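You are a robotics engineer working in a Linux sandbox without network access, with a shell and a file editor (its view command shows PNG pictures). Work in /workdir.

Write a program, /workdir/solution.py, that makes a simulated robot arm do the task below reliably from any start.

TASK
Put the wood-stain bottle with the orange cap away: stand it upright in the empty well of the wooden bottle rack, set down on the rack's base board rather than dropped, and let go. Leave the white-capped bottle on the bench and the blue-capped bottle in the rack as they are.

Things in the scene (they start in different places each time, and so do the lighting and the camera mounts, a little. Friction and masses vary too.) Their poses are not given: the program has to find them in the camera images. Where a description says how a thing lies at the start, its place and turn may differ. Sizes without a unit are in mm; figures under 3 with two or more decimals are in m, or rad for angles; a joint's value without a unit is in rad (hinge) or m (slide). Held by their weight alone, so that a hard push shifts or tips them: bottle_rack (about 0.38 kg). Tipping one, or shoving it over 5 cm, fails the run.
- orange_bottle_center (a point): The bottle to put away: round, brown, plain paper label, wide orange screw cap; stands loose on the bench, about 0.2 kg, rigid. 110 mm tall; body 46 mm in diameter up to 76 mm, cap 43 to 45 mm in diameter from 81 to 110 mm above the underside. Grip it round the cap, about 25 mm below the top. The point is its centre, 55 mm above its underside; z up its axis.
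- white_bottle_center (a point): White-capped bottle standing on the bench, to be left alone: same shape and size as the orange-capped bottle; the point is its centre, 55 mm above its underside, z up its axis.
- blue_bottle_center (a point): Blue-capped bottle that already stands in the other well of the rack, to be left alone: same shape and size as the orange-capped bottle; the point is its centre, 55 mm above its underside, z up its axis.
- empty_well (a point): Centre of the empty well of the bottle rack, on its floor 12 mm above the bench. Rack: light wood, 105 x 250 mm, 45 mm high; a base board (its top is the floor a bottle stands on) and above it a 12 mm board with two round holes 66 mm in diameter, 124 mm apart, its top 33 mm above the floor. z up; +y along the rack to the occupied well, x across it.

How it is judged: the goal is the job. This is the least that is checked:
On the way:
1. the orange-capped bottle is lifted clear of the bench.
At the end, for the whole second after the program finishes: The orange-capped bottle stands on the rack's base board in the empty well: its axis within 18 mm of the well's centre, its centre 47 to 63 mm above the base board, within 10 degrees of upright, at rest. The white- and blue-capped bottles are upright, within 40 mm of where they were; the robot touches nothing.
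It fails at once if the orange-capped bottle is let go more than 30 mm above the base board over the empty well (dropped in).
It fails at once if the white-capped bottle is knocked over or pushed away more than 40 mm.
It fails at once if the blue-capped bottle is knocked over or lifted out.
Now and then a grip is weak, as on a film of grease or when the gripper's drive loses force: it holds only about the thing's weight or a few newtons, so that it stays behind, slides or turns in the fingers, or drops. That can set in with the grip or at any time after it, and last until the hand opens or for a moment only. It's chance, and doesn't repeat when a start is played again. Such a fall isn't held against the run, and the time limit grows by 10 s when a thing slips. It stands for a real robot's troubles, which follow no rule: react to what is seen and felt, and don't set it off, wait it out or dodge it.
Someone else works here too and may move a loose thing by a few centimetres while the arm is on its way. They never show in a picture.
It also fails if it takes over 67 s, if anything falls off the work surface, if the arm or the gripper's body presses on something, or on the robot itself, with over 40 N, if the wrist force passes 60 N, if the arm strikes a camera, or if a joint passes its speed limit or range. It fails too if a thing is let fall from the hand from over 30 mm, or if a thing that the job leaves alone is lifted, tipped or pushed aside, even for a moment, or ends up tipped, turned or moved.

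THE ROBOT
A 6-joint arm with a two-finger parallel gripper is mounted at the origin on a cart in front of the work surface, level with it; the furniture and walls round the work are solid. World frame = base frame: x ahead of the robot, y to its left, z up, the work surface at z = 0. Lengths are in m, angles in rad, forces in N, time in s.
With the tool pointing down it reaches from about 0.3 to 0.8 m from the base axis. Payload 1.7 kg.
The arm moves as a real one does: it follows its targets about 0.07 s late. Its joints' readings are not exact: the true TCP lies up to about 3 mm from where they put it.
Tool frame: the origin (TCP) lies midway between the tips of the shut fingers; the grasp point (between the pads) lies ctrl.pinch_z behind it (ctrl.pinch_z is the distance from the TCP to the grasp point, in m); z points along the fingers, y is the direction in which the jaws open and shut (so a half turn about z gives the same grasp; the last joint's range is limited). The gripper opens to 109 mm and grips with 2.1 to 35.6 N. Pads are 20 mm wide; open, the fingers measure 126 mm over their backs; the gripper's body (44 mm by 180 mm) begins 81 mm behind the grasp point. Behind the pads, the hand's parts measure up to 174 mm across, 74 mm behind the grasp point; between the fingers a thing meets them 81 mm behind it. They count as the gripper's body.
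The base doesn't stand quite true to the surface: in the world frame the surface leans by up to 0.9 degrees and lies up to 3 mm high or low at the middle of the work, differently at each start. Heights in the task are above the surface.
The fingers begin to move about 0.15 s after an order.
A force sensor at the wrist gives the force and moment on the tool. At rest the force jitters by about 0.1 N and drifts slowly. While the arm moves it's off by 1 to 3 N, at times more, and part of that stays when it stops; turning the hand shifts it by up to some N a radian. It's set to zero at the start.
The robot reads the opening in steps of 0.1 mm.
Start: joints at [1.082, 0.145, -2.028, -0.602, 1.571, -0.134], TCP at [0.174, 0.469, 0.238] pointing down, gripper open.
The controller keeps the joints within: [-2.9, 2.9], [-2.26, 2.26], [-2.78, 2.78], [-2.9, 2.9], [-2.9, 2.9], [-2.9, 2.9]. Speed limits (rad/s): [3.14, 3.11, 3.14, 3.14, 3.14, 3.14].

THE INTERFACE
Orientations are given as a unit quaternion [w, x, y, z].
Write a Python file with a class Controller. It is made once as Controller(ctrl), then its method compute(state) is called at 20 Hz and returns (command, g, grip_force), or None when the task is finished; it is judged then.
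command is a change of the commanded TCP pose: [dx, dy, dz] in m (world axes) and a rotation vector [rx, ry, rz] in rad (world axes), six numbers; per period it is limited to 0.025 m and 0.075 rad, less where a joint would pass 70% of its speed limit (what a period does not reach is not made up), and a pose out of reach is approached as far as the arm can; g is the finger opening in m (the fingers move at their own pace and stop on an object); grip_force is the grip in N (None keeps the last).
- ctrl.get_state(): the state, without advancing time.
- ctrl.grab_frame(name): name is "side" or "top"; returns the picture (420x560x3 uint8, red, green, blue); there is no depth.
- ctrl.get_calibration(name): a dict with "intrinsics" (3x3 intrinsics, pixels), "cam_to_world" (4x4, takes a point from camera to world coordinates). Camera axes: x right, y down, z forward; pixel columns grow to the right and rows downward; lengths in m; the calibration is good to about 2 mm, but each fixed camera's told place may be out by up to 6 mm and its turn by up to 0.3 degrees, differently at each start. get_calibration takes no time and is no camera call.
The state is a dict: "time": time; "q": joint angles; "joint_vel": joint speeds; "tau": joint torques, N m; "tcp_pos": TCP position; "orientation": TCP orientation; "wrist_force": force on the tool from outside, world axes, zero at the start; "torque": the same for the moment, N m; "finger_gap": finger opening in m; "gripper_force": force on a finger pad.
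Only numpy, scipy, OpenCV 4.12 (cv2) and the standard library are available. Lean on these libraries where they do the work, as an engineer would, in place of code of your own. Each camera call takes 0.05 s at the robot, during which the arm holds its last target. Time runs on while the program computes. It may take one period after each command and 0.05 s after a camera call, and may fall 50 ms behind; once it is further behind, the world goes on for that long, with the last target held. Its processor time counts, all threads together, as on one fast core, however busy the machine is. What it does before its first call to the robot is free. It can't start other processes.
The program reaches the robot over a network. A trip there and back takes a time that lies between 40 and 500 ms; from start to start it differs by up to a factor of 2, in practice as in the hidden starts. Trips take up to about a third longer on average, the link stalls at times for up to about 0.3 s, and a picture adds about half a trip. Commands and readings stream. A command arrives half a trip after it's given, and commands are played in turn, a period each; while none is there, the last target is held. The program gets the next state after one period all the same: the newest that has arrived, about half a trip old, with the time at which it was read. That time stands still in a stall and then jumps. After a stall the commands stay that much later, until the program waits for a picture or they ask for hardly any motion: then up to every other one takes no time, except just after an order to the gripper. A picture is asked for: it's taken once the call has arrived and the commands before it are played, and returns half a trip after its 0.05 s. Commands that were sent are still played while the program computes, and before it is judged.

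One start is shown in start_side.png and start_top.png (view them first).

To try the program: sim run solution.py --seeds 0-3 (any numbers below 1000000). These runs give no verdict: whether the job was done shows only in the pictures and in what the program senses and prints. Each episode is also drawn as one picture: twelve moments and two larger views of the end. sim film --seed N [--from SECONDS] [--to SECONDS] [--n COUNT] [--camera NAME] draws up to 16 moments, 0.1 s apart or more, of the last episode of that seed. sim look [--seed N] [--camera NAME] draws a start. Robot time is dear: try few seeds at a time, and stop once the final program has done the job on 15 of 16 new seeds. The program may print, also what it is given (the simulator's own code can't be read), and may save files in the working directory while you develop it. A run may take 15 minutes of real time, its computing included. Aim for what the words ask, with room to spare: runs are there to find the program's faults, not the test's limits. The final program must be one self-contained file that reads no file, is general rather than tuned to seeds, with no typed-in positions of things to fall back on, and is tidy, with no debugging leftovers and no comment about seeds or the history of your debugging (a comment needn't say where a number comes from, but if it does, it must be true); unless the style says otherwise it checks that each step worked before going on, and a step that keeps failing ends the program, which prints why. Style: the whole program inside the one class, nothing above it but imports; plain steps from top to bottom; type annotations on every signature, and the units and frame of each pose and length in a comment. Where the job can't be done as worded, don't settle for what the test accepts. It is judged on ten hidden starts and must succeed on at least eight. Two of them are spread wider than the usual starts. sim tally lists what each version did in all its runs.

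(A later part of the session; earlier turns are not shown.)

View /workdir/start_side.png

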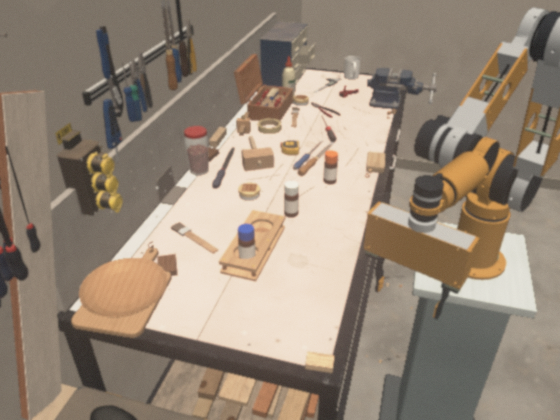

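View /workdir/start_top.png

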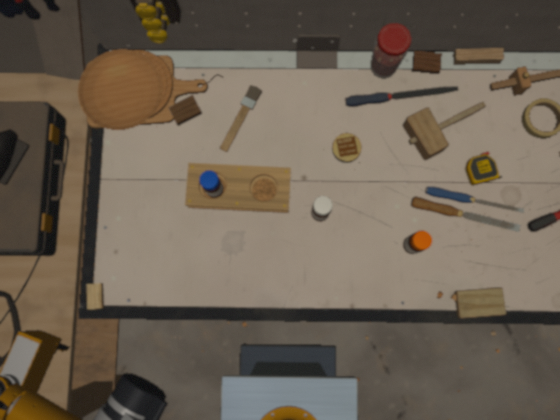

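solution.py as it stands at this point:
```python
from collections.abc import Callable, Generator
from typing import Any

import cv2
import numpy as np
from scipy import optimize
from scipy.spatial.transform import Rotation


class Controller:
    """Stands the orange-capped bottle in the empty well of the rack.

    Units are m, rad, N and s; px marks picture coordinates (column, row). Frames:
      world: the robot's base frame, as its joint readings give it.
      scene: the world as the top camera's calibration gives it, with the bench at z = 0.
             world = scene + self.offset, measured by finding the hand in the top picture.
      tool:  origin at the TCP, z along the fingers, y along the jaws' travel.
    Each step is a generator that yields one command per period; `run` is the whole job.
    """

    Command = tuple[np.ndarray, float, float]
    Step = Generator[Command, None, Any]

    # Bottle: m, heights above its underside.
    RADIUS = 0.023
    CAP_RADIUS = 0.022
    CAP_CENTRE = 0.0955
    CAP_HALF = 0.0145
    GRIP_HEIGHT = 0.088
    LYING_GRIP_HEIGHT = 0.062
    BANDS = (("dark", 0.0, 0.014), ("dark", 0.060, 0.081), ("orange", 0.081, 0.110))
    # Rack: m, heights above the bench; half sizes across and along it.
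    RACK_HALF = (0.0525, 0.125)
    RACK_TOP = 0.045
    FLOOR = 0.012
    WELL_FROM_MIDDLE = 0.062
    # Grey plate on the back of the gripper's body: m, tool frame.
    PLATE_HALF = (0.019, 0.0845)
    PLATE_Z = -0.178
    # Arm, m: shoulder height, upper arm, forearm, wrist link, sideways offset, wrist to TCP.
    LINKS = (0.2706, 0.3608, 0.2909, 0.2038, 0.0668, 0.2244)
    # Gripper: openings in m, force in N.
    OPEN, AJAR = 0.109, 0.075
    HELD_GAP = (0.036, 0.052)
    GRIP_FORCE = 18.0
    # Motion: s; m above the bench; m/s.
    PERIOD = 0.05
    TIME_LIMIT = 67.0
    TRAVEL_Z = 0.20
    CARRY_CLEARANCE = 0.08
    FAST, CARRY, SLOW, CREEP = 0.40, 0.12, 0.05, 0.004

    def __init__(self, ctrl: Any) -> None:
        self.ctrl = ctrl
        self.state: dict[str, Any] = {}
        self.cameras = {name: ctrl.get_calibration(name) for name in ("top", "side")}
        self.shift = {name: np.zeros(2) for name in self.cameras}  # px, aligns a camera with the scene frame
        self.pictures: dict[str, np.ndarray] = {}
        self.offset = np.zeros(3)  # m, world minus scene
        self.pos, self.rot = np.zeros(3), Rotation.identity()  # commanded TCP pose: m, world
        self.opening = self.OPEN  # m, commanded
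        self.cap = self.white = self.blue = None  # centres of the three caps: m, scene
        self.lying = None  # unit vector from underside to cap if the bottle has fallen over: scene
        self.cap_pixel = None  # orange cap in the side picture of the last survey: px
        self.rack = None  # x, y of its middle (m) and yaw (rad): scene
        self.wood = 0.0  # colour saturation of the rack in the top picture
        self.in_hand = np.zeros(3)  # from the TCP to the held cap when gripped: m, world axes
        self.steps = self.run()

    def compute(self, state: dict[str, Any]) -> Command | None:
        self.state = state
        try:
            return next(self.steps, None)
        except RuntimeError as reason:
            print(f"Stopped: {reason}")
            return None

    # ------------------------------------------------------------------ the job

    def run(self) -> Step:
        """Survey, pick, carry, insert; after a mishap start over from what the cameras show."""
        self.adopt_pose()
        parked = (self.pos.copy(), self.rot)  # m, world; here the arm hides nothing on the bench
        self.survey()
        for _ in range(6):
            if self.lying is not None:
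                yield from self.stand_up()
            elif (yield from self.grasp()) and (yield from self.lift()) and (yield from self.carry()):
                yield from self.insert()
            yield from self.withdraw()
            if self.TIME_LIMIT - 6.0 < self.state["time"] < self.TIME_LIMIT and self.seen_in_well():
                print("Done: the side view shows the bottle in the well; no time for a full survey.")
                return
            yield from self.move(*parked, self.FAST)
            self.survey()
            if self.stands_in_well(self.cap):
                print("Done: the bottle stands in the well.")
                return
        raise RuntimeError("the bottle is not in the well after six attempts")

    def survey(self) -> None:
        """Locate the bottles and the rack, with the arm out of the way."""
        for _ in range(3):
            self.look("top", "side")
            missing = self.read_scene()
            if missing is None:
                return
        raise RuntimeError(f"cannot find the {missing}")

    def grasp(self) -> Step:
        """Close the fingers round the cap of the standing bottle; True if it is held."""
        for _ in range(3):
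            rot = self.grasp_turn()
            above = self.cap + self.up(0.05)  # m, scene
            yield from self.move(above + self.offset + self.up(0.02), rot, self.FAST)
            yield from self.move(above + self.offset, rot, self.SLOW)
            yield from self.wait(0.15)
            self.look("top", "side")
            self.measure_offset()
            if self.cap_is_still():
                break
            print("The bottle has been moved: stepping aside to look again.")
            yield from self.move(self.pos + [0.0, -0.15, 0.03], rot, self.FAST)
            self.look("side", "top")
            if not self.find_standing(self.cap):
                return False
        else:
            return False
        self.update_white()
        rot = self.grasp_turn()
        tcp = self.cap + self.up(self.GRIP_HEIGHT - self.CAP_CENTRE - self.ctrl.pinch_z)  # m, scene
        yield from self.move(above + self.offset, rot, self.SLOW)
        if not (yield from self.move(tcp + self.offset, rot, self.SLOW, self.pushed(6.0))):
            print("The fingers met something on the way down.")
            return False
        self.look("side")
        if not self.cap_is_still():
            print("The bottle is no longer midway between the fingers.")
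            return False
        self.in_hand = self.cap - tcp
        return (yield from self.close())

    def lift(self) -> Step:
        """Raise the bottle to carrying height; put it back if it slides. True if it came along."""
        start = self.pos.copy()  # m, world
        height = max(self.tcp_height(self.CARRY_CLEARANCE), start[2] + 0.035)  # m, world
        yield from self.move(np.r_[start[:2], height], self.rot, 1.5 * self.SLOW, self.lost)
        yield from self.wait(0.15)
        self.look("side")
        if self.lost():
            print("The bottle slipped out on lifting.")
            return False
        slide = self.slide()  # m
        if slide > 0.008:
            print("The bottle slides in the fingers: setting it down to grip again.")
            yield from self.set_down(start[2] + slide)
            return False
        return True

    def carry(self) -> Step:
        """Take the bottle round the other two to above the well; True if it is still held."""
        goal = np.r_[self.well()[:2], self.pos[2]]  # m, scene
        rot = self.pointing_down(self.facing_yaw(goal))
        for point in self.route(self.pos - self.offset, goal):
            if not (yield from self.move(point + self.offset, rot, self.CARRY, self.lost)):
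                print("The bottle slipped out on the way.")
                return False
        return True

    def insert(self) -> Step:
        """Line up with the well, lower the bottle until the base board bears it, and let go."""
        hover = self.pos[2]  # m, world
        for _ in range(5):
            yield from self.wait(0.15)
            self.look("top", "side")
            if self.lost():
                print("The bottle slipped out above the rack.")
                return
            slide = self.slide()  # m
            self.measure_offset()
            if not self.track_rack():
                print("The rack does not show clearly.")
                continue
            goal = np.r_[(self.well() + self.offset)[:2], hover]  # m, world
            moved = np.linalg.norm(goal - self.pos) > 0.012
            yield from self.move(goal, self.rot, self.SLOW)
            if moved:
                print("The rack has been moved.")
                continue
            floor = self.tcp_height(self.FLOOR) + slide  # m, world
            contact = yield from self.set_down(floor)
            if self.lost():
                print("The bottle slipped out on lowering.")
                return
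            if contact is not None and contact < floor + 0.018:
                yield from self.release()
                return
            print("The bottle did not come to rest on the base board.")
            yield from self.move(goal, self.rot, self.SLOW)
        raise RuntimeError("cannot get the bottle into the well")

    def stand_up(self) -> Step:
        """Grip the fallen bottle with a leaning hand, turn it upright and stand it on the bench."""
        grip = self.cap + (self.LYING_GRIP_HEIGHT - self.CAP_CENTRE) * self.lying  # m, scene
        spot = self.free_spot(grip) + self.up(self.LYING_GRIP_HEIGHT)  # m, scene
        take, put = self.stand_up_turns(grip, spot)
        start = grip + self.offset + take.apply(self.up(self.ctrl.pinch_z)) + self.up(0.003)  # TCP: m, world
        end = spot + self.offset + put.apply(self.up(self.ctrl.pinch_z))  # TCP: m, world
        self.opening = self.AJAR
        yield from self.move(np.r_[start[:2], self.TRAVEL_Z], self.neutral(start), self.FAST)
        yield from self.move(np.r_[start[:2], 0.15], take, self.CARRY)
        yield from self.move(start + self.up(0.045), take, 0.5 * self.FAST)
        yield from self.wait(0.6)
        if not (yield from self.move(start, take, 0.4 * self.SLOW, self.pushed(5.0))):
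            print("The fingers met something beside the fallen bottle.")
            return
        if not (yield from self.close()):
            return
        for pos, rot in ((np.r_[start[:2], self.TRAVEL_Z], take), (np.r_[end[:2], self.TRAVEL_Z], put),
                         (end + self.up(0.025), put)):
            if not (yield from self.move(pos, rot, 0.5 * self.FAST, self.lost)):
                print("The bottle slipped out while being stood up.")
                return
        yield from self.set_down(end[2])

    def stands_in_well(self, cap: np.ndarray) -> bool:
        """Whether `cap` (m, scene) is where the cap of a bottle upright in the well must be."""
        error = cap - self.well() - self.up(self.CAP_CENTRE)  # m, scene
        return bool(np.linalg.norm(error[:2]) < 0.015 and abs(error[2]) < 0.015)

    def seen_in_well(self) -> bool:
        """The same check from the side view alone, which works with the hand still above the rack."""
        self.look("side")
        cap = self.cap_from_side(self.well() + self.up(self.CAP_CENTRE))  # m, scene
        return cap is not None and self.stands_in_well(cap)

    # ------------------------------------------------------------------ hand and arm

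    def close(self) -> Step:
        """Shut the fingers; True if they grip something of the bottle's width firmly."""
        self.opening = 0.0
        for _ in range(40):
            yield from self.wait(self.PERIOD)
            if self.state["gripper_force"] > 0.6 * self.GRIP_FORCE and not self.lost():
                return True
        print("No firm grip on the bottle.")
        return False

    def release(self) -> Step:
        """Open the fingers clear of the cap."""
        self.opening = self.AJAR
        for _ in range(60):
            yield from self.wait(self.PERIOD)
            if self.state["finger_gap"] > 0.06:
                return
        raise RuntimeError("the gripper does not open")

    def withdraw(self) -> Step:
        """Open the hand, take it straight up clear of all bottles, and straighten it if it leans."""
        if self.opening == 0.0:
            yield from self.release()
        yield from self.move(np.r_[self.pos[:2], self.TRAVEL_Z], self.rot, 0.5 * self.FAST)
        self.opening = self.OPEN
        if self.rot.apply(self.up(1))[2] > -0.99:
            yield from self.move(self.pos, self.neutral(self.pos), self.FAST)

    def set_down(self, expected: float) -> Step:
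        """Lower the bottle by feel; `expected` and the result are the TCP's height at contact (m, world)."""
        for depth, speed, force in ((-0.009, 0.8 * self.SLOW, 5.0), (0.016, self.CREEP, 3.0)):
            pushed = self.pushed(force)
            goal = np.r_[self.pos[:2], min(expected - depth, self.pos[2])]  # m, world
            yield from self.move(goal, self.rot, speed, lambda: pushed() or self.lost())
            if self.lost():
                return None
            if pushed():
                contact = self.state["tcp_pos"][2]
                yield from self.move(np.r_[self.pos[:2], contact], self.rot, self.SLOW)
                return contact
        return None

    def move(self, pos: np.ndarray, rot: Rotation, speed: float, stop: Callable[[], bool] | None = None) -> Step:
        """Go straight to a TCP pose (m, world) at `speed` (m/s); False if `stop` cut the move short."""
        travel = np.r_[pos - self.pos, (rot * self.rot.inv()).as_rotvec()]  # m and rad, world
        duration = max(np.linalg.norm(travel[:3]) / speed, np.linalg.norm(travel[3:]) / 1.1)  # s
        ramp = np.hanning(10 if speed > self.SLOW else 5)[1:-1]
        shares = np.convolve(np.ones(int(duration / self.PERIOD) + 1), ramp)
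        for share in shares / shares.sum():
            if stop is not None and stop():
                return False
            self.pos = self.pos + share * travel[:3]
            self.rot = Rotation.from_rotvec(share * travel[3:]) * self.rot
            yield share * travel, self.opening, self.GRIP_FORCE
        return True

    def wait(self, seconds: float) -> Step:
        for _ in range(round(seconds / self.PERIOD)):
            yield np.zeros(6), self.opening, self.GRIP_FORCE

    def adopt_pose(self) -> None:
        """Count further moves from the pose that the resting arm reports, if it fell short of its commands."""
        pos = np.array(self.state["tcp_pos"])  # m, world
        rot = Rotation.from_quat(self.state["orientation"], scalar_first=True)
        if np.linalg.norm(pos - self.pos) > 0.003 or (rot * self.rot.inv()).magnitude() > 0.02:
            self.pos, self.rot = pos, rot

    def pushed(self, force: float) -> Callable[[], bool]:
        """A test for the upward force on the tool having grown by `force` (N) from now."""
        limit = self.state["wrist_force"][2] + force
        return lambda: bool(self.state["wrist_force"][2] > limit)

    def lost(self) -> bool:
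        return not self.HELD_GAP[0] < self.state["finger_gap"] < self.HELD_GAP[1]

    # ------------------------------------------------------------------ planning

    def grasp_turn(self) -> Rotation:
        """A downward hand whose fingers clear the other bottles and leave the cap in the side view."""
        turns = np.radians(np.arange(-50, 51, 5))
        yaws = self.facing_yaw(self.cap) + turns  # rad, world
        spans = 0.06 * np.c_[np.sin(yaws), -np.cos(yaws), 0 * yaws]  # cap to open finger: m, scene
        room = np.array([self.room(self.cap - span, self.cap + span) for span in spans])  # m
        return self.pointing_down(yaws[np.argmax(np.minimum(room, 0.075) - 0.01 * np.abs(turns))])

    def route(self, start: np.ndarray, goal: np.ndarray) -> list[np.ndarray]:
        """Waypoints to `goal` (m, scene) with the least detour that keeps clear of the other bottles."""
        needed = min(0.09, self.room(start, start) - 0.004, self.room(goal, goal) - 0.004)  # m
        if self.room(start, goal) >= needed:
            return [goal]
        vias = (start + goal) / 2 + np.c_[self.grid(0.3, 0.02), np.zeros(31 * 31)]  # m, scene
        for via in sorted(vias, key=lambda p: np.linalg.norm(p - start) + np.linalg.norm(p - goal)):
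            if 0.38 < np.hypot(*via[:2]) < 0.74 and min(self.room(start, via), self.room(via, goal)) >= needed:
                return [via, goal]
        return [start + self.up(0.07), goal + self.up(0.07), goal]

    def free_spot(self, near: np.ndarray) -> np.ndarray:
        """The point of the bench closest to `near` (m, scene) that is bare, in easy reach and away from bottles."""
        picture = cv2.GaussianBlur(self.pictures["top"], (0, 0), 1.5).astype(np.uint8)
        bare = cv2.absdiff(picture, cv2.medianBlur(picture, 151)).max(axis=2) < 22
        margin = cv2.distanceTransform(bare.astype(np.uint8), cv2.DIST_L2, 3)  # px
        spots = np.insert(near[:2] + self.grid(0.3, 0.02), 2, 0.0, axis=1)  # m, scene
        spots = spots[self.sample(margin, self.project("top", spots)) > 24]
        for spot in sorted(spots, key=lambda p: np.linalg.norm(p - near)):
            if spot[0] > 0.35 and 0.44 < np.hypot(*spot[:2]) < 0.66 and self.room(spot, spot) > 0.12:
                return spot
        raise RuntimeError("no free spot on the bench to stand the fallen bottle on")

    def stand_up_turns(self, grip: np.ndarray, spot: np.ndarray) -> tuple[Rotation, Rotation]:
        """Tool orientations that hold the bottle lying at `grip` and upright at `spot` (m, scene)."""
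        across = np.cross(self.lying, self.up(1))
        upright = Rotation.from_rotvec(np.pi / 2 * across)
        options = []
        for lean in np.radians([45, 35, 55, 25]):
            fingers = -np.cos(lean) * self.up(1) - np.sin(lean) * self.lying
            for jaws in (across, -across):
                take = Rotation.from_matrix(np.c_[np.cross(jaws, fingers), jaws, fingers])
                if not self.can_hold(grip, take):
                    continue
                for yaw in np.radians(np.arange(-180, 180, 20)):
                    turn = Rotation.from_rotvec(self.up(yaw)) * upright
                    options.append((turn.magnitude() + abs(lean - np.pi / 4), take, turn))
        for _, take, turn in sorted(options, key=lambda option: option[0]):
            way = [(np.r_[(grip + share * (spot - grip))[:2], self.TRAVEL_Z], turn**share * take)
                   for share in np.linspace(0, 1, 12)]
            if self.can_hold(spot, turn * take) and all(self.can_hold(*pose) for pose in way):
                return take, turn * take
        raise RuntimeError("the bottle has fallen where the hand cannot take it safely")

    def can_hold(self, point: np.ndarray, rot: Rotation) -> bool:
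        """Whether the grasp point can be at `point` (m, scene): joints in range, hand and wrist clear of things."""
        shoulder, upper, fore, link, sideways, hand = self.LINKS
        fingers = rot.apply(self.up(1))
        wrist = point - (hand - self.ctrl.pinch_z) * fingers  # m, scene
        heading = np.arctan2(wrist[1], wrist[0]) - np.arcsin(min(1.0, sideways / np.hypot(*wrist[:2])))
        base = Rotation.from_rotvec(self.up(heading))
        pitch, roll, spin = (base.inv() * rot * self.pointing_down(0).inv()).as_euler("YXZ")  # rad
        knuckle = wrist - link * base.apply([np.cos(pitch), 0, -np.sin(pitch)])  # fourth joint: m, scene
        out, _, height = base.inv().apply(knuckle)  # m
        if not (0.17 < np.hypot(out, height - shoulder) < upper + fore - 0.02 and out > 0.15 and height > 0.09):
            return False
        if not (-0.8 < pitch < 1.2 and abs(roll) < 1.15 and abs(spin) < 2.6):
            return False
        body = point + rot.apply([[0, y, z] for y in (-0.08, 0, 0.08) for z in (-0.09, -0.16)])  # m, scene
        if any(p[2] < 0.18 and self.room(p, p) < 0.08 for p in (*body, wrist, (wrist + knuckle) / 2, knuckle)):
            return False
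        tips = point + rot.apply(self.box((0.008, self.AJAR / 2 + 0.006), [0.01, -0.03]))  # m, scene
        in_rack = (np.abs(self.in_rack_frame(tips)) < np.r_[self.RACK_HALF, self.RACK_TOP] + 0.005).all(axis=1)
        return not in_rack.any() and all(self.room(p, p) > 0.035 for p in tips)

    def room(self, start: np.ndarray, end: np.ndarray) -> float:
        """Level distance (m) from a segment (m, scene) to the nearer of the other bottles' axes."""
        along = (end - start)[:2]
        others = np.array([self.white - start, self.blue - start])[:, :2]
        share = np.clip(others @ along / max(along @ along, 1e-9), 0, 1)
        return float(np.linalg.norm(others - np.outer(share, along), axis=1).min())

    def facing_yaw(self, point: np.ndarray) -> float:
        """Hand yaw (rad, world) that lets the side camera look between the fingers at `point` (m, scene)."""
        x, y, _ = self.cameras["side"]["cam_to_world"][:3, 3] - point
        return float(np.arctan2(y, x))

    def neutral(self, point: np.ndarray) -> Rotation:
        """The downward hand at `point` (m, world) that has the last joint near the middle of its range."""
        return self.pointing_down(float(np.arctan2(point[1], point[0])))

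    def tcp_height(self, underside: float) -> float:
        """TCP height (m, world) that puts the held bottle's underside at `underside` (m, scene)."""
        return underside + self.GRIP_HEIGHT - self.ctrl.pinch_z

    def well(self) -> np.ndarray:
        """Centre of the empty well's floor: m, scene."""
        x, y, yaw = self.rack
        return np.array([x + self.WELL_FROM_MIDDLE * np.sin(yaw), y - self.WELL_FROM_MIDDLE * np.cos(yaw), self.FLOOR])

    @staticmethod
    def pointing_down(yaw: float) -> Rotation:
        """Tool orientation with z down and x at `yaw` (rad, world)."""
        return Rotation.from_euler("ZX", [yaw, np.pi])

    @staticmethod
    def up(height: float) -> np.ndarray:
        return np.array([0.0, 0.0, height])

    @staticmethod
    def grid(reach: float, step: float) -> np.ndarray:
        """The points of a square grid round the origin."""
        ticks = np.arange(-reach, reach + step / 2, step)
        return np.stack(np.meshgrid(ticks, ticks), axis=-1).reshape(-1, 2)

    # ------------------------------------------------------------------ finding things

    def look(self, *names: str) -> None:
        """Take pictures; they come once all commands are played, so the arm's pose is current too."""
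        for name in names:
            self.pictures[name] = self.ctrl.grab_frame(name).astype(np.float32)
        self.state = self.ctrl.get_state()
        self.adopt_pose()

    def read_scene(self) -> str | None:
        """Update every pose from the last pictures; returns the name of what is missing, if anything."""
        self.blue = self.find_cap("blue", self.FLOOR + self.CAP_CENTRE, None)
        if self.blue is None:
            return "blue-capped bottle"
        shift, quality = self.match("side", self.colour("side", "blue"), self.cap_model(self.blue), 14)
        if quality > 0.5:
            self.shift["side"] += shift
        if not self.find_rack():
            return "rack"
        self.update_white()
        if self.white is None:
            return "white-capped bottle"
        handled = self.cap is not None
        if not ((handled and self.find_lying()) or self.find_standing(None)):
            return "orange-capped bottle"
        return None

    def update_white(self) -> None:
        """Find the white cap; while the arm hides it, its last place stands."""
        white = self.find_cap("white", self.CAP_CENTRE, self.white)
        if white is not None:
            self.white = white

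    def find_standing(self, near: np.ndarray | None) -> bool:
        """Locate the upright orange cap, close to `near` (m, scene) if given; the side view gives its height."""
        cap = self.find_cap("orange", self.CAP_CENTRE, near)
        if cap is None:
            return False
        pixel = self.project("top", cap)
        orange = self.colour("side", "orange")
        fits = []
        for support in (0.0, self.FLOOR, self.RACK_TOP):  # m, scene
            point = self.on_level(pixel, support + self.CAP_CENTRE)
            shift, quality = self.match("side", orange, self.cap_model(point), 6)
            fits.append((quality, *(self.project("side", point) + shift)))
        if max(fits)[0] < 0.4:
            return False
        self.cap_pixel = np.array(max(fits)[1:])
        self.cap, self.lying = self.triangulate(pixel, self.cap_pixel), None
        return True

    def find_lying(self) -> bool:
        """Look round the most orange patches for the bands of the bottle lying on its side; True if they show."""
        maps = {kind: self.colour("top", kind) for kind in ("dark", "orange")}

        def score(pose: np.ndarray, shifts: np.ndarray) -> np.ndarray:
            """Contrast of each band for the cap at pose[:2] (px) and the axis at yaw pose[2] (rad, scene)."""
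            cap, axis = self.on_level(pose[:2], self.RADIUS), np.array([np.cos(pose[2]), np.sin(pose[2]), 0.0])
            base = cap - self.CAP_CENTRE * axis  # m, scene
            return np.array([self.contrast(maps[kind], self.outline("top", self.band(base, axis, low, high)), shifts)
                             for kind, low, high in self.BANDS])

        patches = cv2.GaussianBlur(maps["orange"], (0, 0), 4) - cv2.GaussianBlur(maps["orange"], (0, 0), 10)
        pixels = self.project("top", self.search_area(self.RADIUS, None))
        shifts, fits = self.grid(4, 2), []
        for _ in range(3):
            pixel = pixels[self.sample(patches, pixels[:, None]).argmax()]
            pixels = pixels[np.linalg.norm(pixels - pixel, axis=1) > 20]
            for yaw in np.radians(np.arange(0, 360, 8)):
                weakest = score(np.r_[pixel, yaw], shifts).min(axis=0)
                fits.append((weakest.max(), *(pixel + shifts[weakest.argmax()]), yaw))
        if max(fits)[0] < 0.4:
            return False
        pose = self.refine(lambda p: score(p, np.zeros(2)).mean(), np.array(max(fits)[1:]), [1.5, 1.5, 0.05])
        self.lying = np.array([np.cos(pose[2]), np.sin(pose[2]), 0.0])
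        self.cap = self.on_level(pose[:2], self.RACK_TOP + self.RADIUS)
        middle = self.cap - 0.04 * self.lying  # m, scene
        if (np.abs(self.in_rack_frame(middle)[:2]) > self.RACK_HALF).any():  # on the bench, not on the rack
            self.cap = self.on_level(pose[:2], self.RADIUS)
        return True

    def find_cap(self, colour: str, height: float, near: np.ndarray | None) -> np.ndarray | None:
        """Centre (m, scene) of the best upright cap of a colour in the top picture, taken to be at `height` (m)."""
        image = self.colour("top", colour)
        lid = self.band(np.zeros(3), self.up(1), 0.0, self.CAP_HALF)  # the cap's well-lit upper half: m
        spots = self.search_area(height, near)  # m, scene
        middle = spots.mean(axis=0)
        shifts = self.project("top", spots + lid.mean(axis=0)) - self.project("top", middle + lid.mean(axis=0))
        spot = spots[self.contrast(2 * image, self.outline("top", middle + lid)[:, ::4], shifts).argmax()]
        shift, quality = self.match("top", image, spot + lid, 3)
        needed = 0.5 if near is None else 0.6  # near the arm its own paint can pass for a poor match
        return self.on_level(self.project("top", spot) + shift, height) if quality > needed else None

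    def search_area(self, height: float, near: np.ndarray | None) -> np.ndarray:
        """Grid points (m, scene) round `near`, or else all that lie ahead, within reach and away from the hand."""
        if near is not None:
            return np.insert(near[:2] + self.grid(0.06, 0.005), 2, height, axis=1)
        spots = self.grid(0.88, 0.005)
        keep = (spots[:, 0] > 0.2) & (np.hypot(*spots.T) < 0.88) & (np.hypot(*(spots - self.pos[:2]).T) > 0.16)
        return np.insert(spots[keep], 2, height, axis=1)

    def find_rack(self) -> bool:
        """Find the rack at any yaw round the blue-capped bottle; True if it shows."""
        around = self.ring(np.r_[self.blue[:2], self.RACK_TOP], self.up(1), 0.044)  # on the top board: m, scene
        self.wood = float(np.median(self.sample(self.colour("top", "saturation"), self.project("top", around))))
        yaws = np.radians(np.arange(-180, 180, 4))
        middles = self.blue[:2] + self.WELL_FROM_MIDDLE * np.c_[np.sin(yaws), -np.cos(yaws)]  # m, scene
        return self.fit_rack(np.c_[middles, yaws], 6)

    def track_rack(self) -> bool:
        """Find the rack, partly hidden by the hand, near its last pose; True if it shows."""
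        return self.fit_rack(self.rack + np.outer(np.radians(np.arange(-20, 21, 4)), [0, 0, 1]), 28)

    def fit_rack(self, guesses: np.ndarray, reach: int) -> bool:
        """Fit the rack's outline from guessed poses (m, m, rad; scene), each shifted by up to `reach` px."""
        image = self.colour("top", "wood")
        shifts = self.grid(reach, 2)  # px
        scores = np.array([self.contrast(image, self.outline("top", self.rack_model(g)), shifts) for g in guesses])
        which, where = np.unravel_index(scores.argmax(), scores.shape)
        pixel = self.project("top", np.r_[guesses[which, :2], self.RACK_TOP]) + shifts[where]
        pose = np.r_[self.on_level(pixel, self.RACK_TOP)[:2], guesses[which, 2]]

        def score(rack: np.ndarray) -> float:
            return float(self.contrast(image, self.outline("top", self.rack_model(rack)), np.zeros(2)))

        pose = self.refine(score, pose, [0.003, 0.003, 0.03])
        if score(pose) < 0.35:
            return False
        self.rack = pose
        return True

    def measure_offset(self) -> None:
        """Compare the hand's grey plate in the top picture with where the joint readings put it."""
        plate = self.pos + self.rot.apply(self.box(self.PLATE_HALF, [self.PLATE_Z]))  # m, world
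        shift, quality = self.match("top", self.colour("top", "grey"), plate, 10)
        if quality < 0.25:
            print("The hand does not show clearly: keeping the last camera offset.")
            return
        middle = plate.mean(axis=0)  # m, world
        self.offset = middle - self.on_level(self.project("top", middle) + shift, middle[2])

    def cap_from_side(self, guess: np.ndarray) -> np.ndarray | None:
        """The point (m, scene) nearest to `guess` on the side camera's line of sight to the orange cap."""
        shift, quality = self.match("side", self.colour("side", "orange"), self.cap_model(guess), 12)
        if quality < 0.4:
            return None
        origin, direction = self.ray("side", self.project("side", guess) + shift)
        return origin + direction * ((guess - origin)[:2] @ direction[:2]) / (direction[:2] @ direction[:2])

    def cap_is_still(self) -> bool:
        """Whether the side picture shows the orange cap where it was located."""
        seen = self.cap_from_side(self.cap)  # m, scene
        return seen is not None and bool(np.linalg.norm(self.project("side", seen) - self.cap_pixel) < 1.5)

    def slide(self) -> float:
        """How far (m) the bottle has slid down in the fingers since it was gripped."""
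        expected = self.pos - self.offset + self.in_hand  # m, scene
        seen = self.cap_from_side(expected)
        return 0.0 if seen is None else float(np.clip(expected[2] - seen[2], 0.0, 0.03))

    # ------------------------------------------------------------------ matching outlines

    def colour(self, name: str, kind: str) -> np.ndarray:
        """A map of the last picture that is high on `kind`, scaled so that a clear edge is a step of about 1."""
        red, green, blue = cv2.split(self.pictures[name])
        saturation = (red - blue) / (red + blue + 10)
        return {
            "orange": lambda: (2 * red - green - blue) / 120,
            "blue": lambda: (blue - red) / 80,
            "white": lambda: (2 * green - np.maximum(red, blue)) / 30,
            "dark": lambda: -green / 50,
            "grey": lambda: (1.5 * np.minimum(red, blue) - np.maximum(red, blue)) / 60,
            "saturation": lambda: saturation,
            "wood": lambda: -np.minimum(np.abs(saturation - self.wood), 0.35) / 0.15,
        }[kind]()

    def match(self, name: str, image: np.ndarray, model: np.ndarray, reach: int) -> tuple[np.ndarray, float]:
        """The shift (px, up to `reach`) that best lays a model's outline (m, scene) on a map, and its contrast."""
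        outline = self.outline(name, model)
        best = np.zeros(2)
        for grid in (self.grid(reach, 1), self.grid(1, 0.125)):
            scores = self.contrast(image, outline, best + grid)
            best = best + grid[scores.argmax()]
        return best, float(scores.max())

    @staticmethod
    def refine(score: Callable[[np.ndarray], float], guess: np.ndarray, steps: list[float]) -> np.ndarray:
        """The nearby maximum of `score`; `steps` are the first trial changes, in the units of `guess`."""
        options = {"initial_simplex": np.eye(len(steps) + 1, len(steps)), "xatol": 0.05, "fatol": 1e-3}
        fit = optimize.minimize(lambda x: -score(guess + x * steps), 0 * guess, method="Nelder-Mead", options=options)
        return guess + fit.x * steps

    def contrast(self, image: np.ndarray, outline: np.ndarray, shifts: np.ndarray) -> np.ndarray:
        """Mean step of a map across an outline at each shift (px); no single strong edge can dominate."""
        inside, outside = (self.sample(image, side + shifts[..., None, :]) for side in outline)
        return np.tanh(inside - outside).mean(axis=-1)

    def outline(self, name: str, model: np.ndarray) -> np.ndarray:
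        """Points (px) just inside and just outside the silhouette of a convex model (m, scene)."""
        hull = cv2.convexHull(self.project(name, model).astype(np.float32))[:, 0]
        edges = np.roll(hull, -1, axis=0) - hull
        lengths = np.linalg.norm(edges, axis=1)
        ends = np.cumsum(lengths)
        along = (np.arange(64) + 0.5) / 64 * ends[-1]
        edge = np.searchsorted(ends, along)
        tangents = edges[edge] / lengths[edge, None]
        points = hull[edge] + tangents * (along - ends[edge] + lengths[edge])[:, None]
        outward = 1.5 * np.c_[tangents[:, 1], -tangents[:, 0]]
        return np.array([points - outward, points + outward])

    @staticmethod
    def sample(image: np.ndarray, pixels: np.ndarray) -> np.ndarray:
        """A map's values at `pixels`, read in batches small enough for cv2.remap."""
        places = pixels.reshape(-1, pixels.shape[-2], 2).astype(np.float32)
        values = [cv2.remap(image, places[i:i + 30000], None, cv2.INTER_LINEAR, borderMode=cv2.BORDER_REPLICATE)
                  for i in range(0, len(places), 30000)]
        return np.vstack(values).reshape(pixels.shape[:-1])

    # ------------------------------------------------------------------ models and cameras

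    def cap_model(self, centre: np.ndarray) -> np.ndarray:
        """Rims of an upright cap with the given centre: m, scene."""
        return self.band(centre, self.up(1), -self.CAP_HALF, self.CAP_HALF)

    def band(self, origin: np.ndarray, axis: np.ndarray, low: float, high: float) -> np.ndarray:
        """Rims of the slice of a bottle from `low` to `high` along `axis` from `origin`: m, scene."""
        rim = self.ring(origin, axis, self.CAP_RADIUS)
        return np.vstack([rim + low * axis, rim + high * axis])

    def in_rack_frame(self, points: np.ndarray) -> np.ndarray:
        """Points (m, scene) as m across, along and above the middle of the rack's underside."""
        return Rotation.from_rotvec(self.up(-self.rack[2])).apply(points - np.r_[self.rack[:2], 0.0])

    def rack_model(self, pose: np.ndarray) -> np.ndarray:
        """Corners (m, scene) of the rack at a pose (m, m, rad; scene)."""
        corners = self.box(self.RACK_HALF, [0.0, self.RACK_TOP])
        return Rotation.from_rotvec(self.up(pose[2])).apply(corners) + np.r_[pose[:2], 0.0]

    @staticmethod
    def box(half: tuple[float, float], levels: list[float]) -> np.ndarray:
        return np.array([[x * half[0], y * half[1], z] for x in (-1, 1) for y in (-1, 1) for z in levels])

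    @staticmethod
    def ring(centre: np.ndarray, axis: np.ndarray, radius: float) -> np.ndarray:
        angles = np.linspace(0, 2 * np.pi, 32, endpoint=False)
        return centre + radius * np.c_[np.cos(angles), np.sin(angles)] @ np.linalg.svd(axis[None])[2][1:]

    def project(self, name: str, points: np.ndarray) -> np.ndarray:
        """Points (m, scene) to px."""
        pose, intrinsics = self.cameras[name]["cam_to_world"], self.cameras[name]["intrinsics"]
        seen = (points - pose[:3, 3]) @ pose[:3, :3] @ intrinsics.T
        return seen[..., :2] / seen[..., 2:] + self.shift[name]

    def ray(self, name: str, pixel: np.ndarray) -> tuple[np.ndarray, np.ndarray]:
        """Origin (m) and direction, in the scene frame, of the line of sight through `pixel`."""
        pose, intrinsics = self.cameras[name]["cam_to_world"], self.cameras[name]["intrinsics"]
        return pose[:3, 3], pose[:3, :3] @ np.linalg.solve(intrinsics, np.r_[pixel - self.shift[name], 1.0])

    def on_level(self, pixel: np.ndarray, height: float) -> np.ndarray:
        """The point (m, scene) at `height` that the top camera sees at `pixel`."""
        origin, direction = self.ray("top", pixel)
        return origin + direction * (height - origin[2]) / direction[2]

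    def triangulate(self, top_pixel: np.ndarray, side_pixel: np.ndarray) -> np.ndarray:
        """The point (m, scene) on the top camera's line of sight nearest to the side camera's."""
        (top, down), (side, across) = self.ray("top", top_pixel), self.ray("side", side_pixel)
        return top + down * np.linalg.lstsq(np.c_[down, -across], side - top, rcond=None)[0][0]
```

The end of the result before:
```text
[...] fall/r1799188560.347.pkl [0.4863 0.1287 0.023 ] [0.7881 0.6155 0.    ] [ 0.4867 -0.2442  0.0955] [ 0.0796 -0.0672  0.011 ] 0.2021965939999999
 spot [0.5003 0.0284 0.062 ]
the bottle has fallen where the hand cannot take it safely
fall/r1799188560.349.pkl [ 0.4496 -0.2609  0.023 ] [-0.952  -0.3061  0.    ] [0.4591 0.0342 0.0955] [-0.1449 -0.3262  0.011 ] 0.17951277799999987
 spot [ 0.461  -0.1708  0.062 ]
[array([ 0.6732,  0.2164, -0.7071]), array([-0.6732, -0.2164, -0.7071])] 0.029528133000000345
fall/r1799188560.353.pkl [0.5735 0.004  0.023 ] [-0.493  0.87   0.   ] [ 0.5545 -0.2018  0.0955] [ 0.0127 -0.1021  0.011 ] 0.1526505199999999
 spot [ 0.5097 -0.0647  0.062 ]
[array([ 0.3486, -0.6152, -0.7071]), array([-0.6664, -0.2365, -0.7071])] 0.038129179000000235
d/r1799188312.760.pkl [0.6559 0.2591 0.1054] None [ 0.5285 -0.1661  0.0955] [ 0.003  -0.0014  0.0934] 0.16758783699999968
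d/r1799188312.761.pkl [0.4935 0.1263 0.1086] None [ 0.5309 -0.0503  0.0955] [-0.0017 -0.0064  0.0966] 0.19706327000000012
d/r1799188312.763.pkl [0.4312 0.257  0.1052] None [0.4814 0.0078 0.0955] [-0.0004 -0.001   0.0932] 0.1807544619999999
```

```bash
cd /workdir; cat > ed.py <<'E'
s=open('solution.py').read()
def rep(a,b):
    global s
    assert s.count(a)==1,a
    s=s.replace(a,b)
def between(a,b,new):
    global s
    i=s.index(a);j=s.index(b,i);s=s[:i]+new+s[j:]
def save(): open('solution.py','w').write(s)
E
python - <<'E'
from ed import *
rep("LYING_GRIP_HEIGHT = 0.062","LYING_GRIP_HEIGHTS = (0.062, 0.093, 0.040)  # in order of preference")
between("        grip = self.cap + (self.LYING","        start = grip",'''        ground = self.free_spot(self.cap)  # m, scene
        for height in self.LYING_GRIP_HEIGHTS:
            grip, spot = self.cap + (height - self.CAP_CENTRE) * self.lying, ground + self.up(height)  # m, scene
            turns = self.stand_up_turns(grip, spot)
            if turns is not None:
                break
        else:
            raise RuntimeError("the bottle has fallen where the hand cannot take it safely")
        take, put = turns
''')
rep("""        raise RuntimeError("the bottle has fallen where the hand cannot take it safely")

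""","        return None\n\n")
rep("-> tuple[Rotation, Rotation]:","-> tuple[Rotation, Rotation] | None:")
between("        if not (0.17 <","        body = point",'''        span = np.hypot(out, height - shoulder)  # from the shoulder: m
        if not (0.17 < span < upper + fore - 0.02 and out > 0.15 and height > 0.09):
            return False
        forearm = np.arctan2(shoulder - height, out) + np.arccos((fore**2 + span**2 - upper**2) / (2 * fore * span))
        if not (abs(pitch - forearm) < 2.3 and abs(pitch) < 1.2 and abs(roll) < 1.15 and abs(spin) < 2.6):
            return False
''')
save()
E
cat > drop.txt <<'E'
B2=Controller
class Controller(B2):
    first=True
    def carry(s):
        if not s.first: return (yield from super().carry())
        s.first=False
        rng=np.random.default_rng(int(abs(s.rack[0])*1e2))
        d=(s.cap-s.white)[:2]; a=np.arctan2(d[1],d[0])+rng.uniform(-1.3,1.3)
        yield from s.move(s.pos-s.up(.07),Rotation.from_rotvec(.6*np.array([-np.sin(a),np.cos(a),0]))*s.rot,.1)
        print('INJECT topple'); return False
E
cat solution.py dbg.txt drop.txt > dev.py; sim run dev.py --seeds 4,10,11,15
```

```text
seed 4: ran (80.32 s, 0.87 s of it while the program computed)
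  peaks (forces smoothed over 0.04 s; joint_speed as a share of its limit): {'wrist_N': 12.04, 'joint_speed': 0.43}
  printed:
    /workdir/d/r1799188676.347658.pkl
    1.0667 survey cap [0.6928 0.0115 0.0928] None white [ 0.5222 -0.1668] rack [ 0.5695  0.2278 -0.3839] cap-well mm [ 146.5 -158.9   80.8]
    5.225 offset [ 0.0059 -0.0019]
    10.9 slide 0.0 gap 0.0446 18.0
    INJECT topple
    19.25 survey cap [0.7105 0.0992 0.023 ] [0.2005 0.9797 0.    ] white [ 0.5222 -0.1665] rack [ 0.5695  0.2277 -0.3826] cap-well mm [164.2 -71.   11. ]
    34.3167 contact-expected 0.0066
    41.1583 survey cap [0.6126 0.0414 0.0929] None white [ 0.5222 -0.1665] rack [ 0.5696  0.2278 -0.3822] cap-well mm [  66.2 -128.9   80.9]
    45.2333 offset [ 0.0055 -0.0023]
    50.8 slide 0.0 gap 0.0446 18.0
    The bottle slipped out on the way.
    55.65 survey cap [0.6133 0.0412 0.0928] None white [ 0.5222 -0.1665] rack [ 0.5696  0.2277 -0.3812] cap-well mm [  66.8 -129.    80.8]
    59.7917 offset [ 0.0053 -0.0021]
    65.3167 slide 0.0 gap 0.0446 18.0
    68.3583 slide 0.0 gap 0.0446 18.0
    68.3583 offset [ 0.0039 -0.0026]
      well moved [-0.0001  0.0002] 0.6154087
    73.9333 contact-expected -0.0018
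    78.6083 survey cap [0.5469 0.1689 0.1065] None white [ 0.5222 -0.1665] rack [ 0.5696  0.2278 -0.3822] cap-well mm [ 0.4 -1.3 94.5]
    Done: the bottle stands in the well.
seed 10: ran (65.73 s, 0.69 s of it while the program computed)
  peaks (forces smoothed over 0.04 s; joint_speed as a share of its limit): {'wrist_N': 14.29, 'joint_speed': 0.44}
  printed:
    /workdir/d/r1799188676.149438.pkl
    1.2 survey cap [ 0.6094 -0.048   0.0941] None white [ 0.5545 -0.2018] rack [ 0.5803  0.1645 -0.3201] cap-well mm [  48.7 -153.7   82.1]
    5.4917 offset [ 0.0007 -0.0003]
    11.1417 slide 0.0 gap 0.043 15.8
    INJECT topple
    19.7417 survey cap [0.6484 0.0278 0.023 ] [0.5201 0.8541 0.    ] white [ 0.5545 -0.2018] rack [ 0.5802  0.1645 -0.3194] cap-well mm [ 87.6 -77.8  11. ]
    34.4917 contact-expected 0.0067
    41.6333 survey cap [ 0.509  -0.0082  0.0969] None white [ 0.5545 -0.2018] rack [ 0.5804  0.1645 -0.3203] cap-well mm [ -51.9 -113.9   84.9]
    45.6333 offset [ 0.0002 -0.0007]
    51.3333 slide 0.0 gap 0.0423 17.9
    54.2583 slide 0.002 gap 0.0423 17.9
    54.2583 offset [-0.0003 -0.0007]
      well moved [-0.0001 -0.0007] 0.6272478
    59.225 contact-expected 0.0005
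    64.0083 survey cap [0.5612 0.1043 0.1075] None white [ 0.5545 -0.2018] rack [ 0.5803  0.1644 -0.3201] cap-well mm [ 0.4 -1.3 95.5]
    Done: the bottle stands in the well.
seed 11: ran (62.51 s, 0.74 s of it while the program computed)
  peaks (forces smoothed over 0.04 s; joint_speed as a share of its limit): {'wrist_N': 12.64, 'joint_speed': 0.52}
  printed:
    /workdir/d/r1799188676.292965.pkl
    0.875 survey cap [ 0.5214 -0.0134  0.0991] None white [ 0.5832 -0.2182] rack [ 0.4317  0.2457 -0.4235] cap-well mm [ 115.2 -202.6   87.1]
    4.5833 offset [0.0085 0.0016]
    10.075 slide 0.0 gap 0.0425 18.0
    INJECT topple
    17.925 survey cap [0.4809 0.0453 0.023 ] [-0.5902  0.8072  0.    ] white [ 0.5832 -0.2182] rack [ 0.4317  0.2458 -0.4227] cap-well mm [  74.6 -144.    11. ]
    33.8917 contact-expected -0.0011
    40.2167 survey cap [0.5147 0.1307 0.097 ] None white [ 0.5832 -0.2182] rack [ 0.4318  0.2458 -0.4227] cap-well mm [108.3 -58.5  85. ]
    The hand does not show clearly: keeping the last camera offset.
    43.825 offset [0.0085 0.0016]
    49.2167 slide 0.0 gap 0.0425 17.9
    51.85 slide 0.0 gap 0.0425 17.9
    51.85 offset [0.0066 0.0005]
      well moved [-0.001   0.0002] 0.6376277
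    56.675 contact-expected 0.0011
    60.8167 survey cap [0.4038 0.1871 0.1084] None white [ 0.5832 -0.2182] rack [ 0.4317  0.2458 -0.4228] cap-well mm [-2.5 -2.1 96.4]
    Done: the bottle stands in the well.
seed 15: ran (65.12 s, 0.48 s of it while the program computed)
  peaks (forces smoothed over 0.04 s; joint_speed as a share of its limit): {'wrist_N': 11.36, 'joint_speed': 0.63}
  printed:
    /workdir/d/r1799188675.998756.pkl
    1.0833 survey cap [ 0.6291 -0.0081  0.0871] None white [ 0.5245 -0.1577] rack [ 0.6082  0.319  -0.4085] cap-well mm [  45.6 -270.1   75.1]
    5.2917 offset [-0.0015 -0.0012]
    11.2583 slide 0.0 gap 0.0448 18.0
    INJECT topple
    19.7417 survey cap [0.6764 0.071  0.023 ] [0.8892 0.4576 0.    ] white [ 0.5245 -0.1577] rack [ 0.6082  0.319  -0.4094] cap-well mm [  92.9 -191.2   11. ]
    35.575 contact-expected 0.0005
    42.1 survey cap [0.5787 0.1162 0.089 ] None white [ 0.5245 -0.1577] rack [ 0.6081  0.319  -0.4099] cap-well mm [  -4.7 -145.9   77. ]
    46.0333 offset [-0.0015 -0.0017]
    51.8917 slide 0.0 gap 0.0446 18.0
    54.9417 slide 0.0009 gap 0.0446 18.0
    54.9417 offset [-0.0032 -0.0036]
      well moved [0.0002 0.    ] 0.52347505
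    61.2167 contact-expected -0.0048
    Done: the side view shows the bottle in the well; no time for a full survey.
seed 4 drawn, picture: /workdir/pics/film_29_4.png
seed 10 drawn, picture: /workdir/pics/film_29_10.png
seed 11 drawn, picture: /workdir/pics/film_29_11.png
seed 15 drawn, picture: /workdir/pics/film_29_15.png
4 run
```

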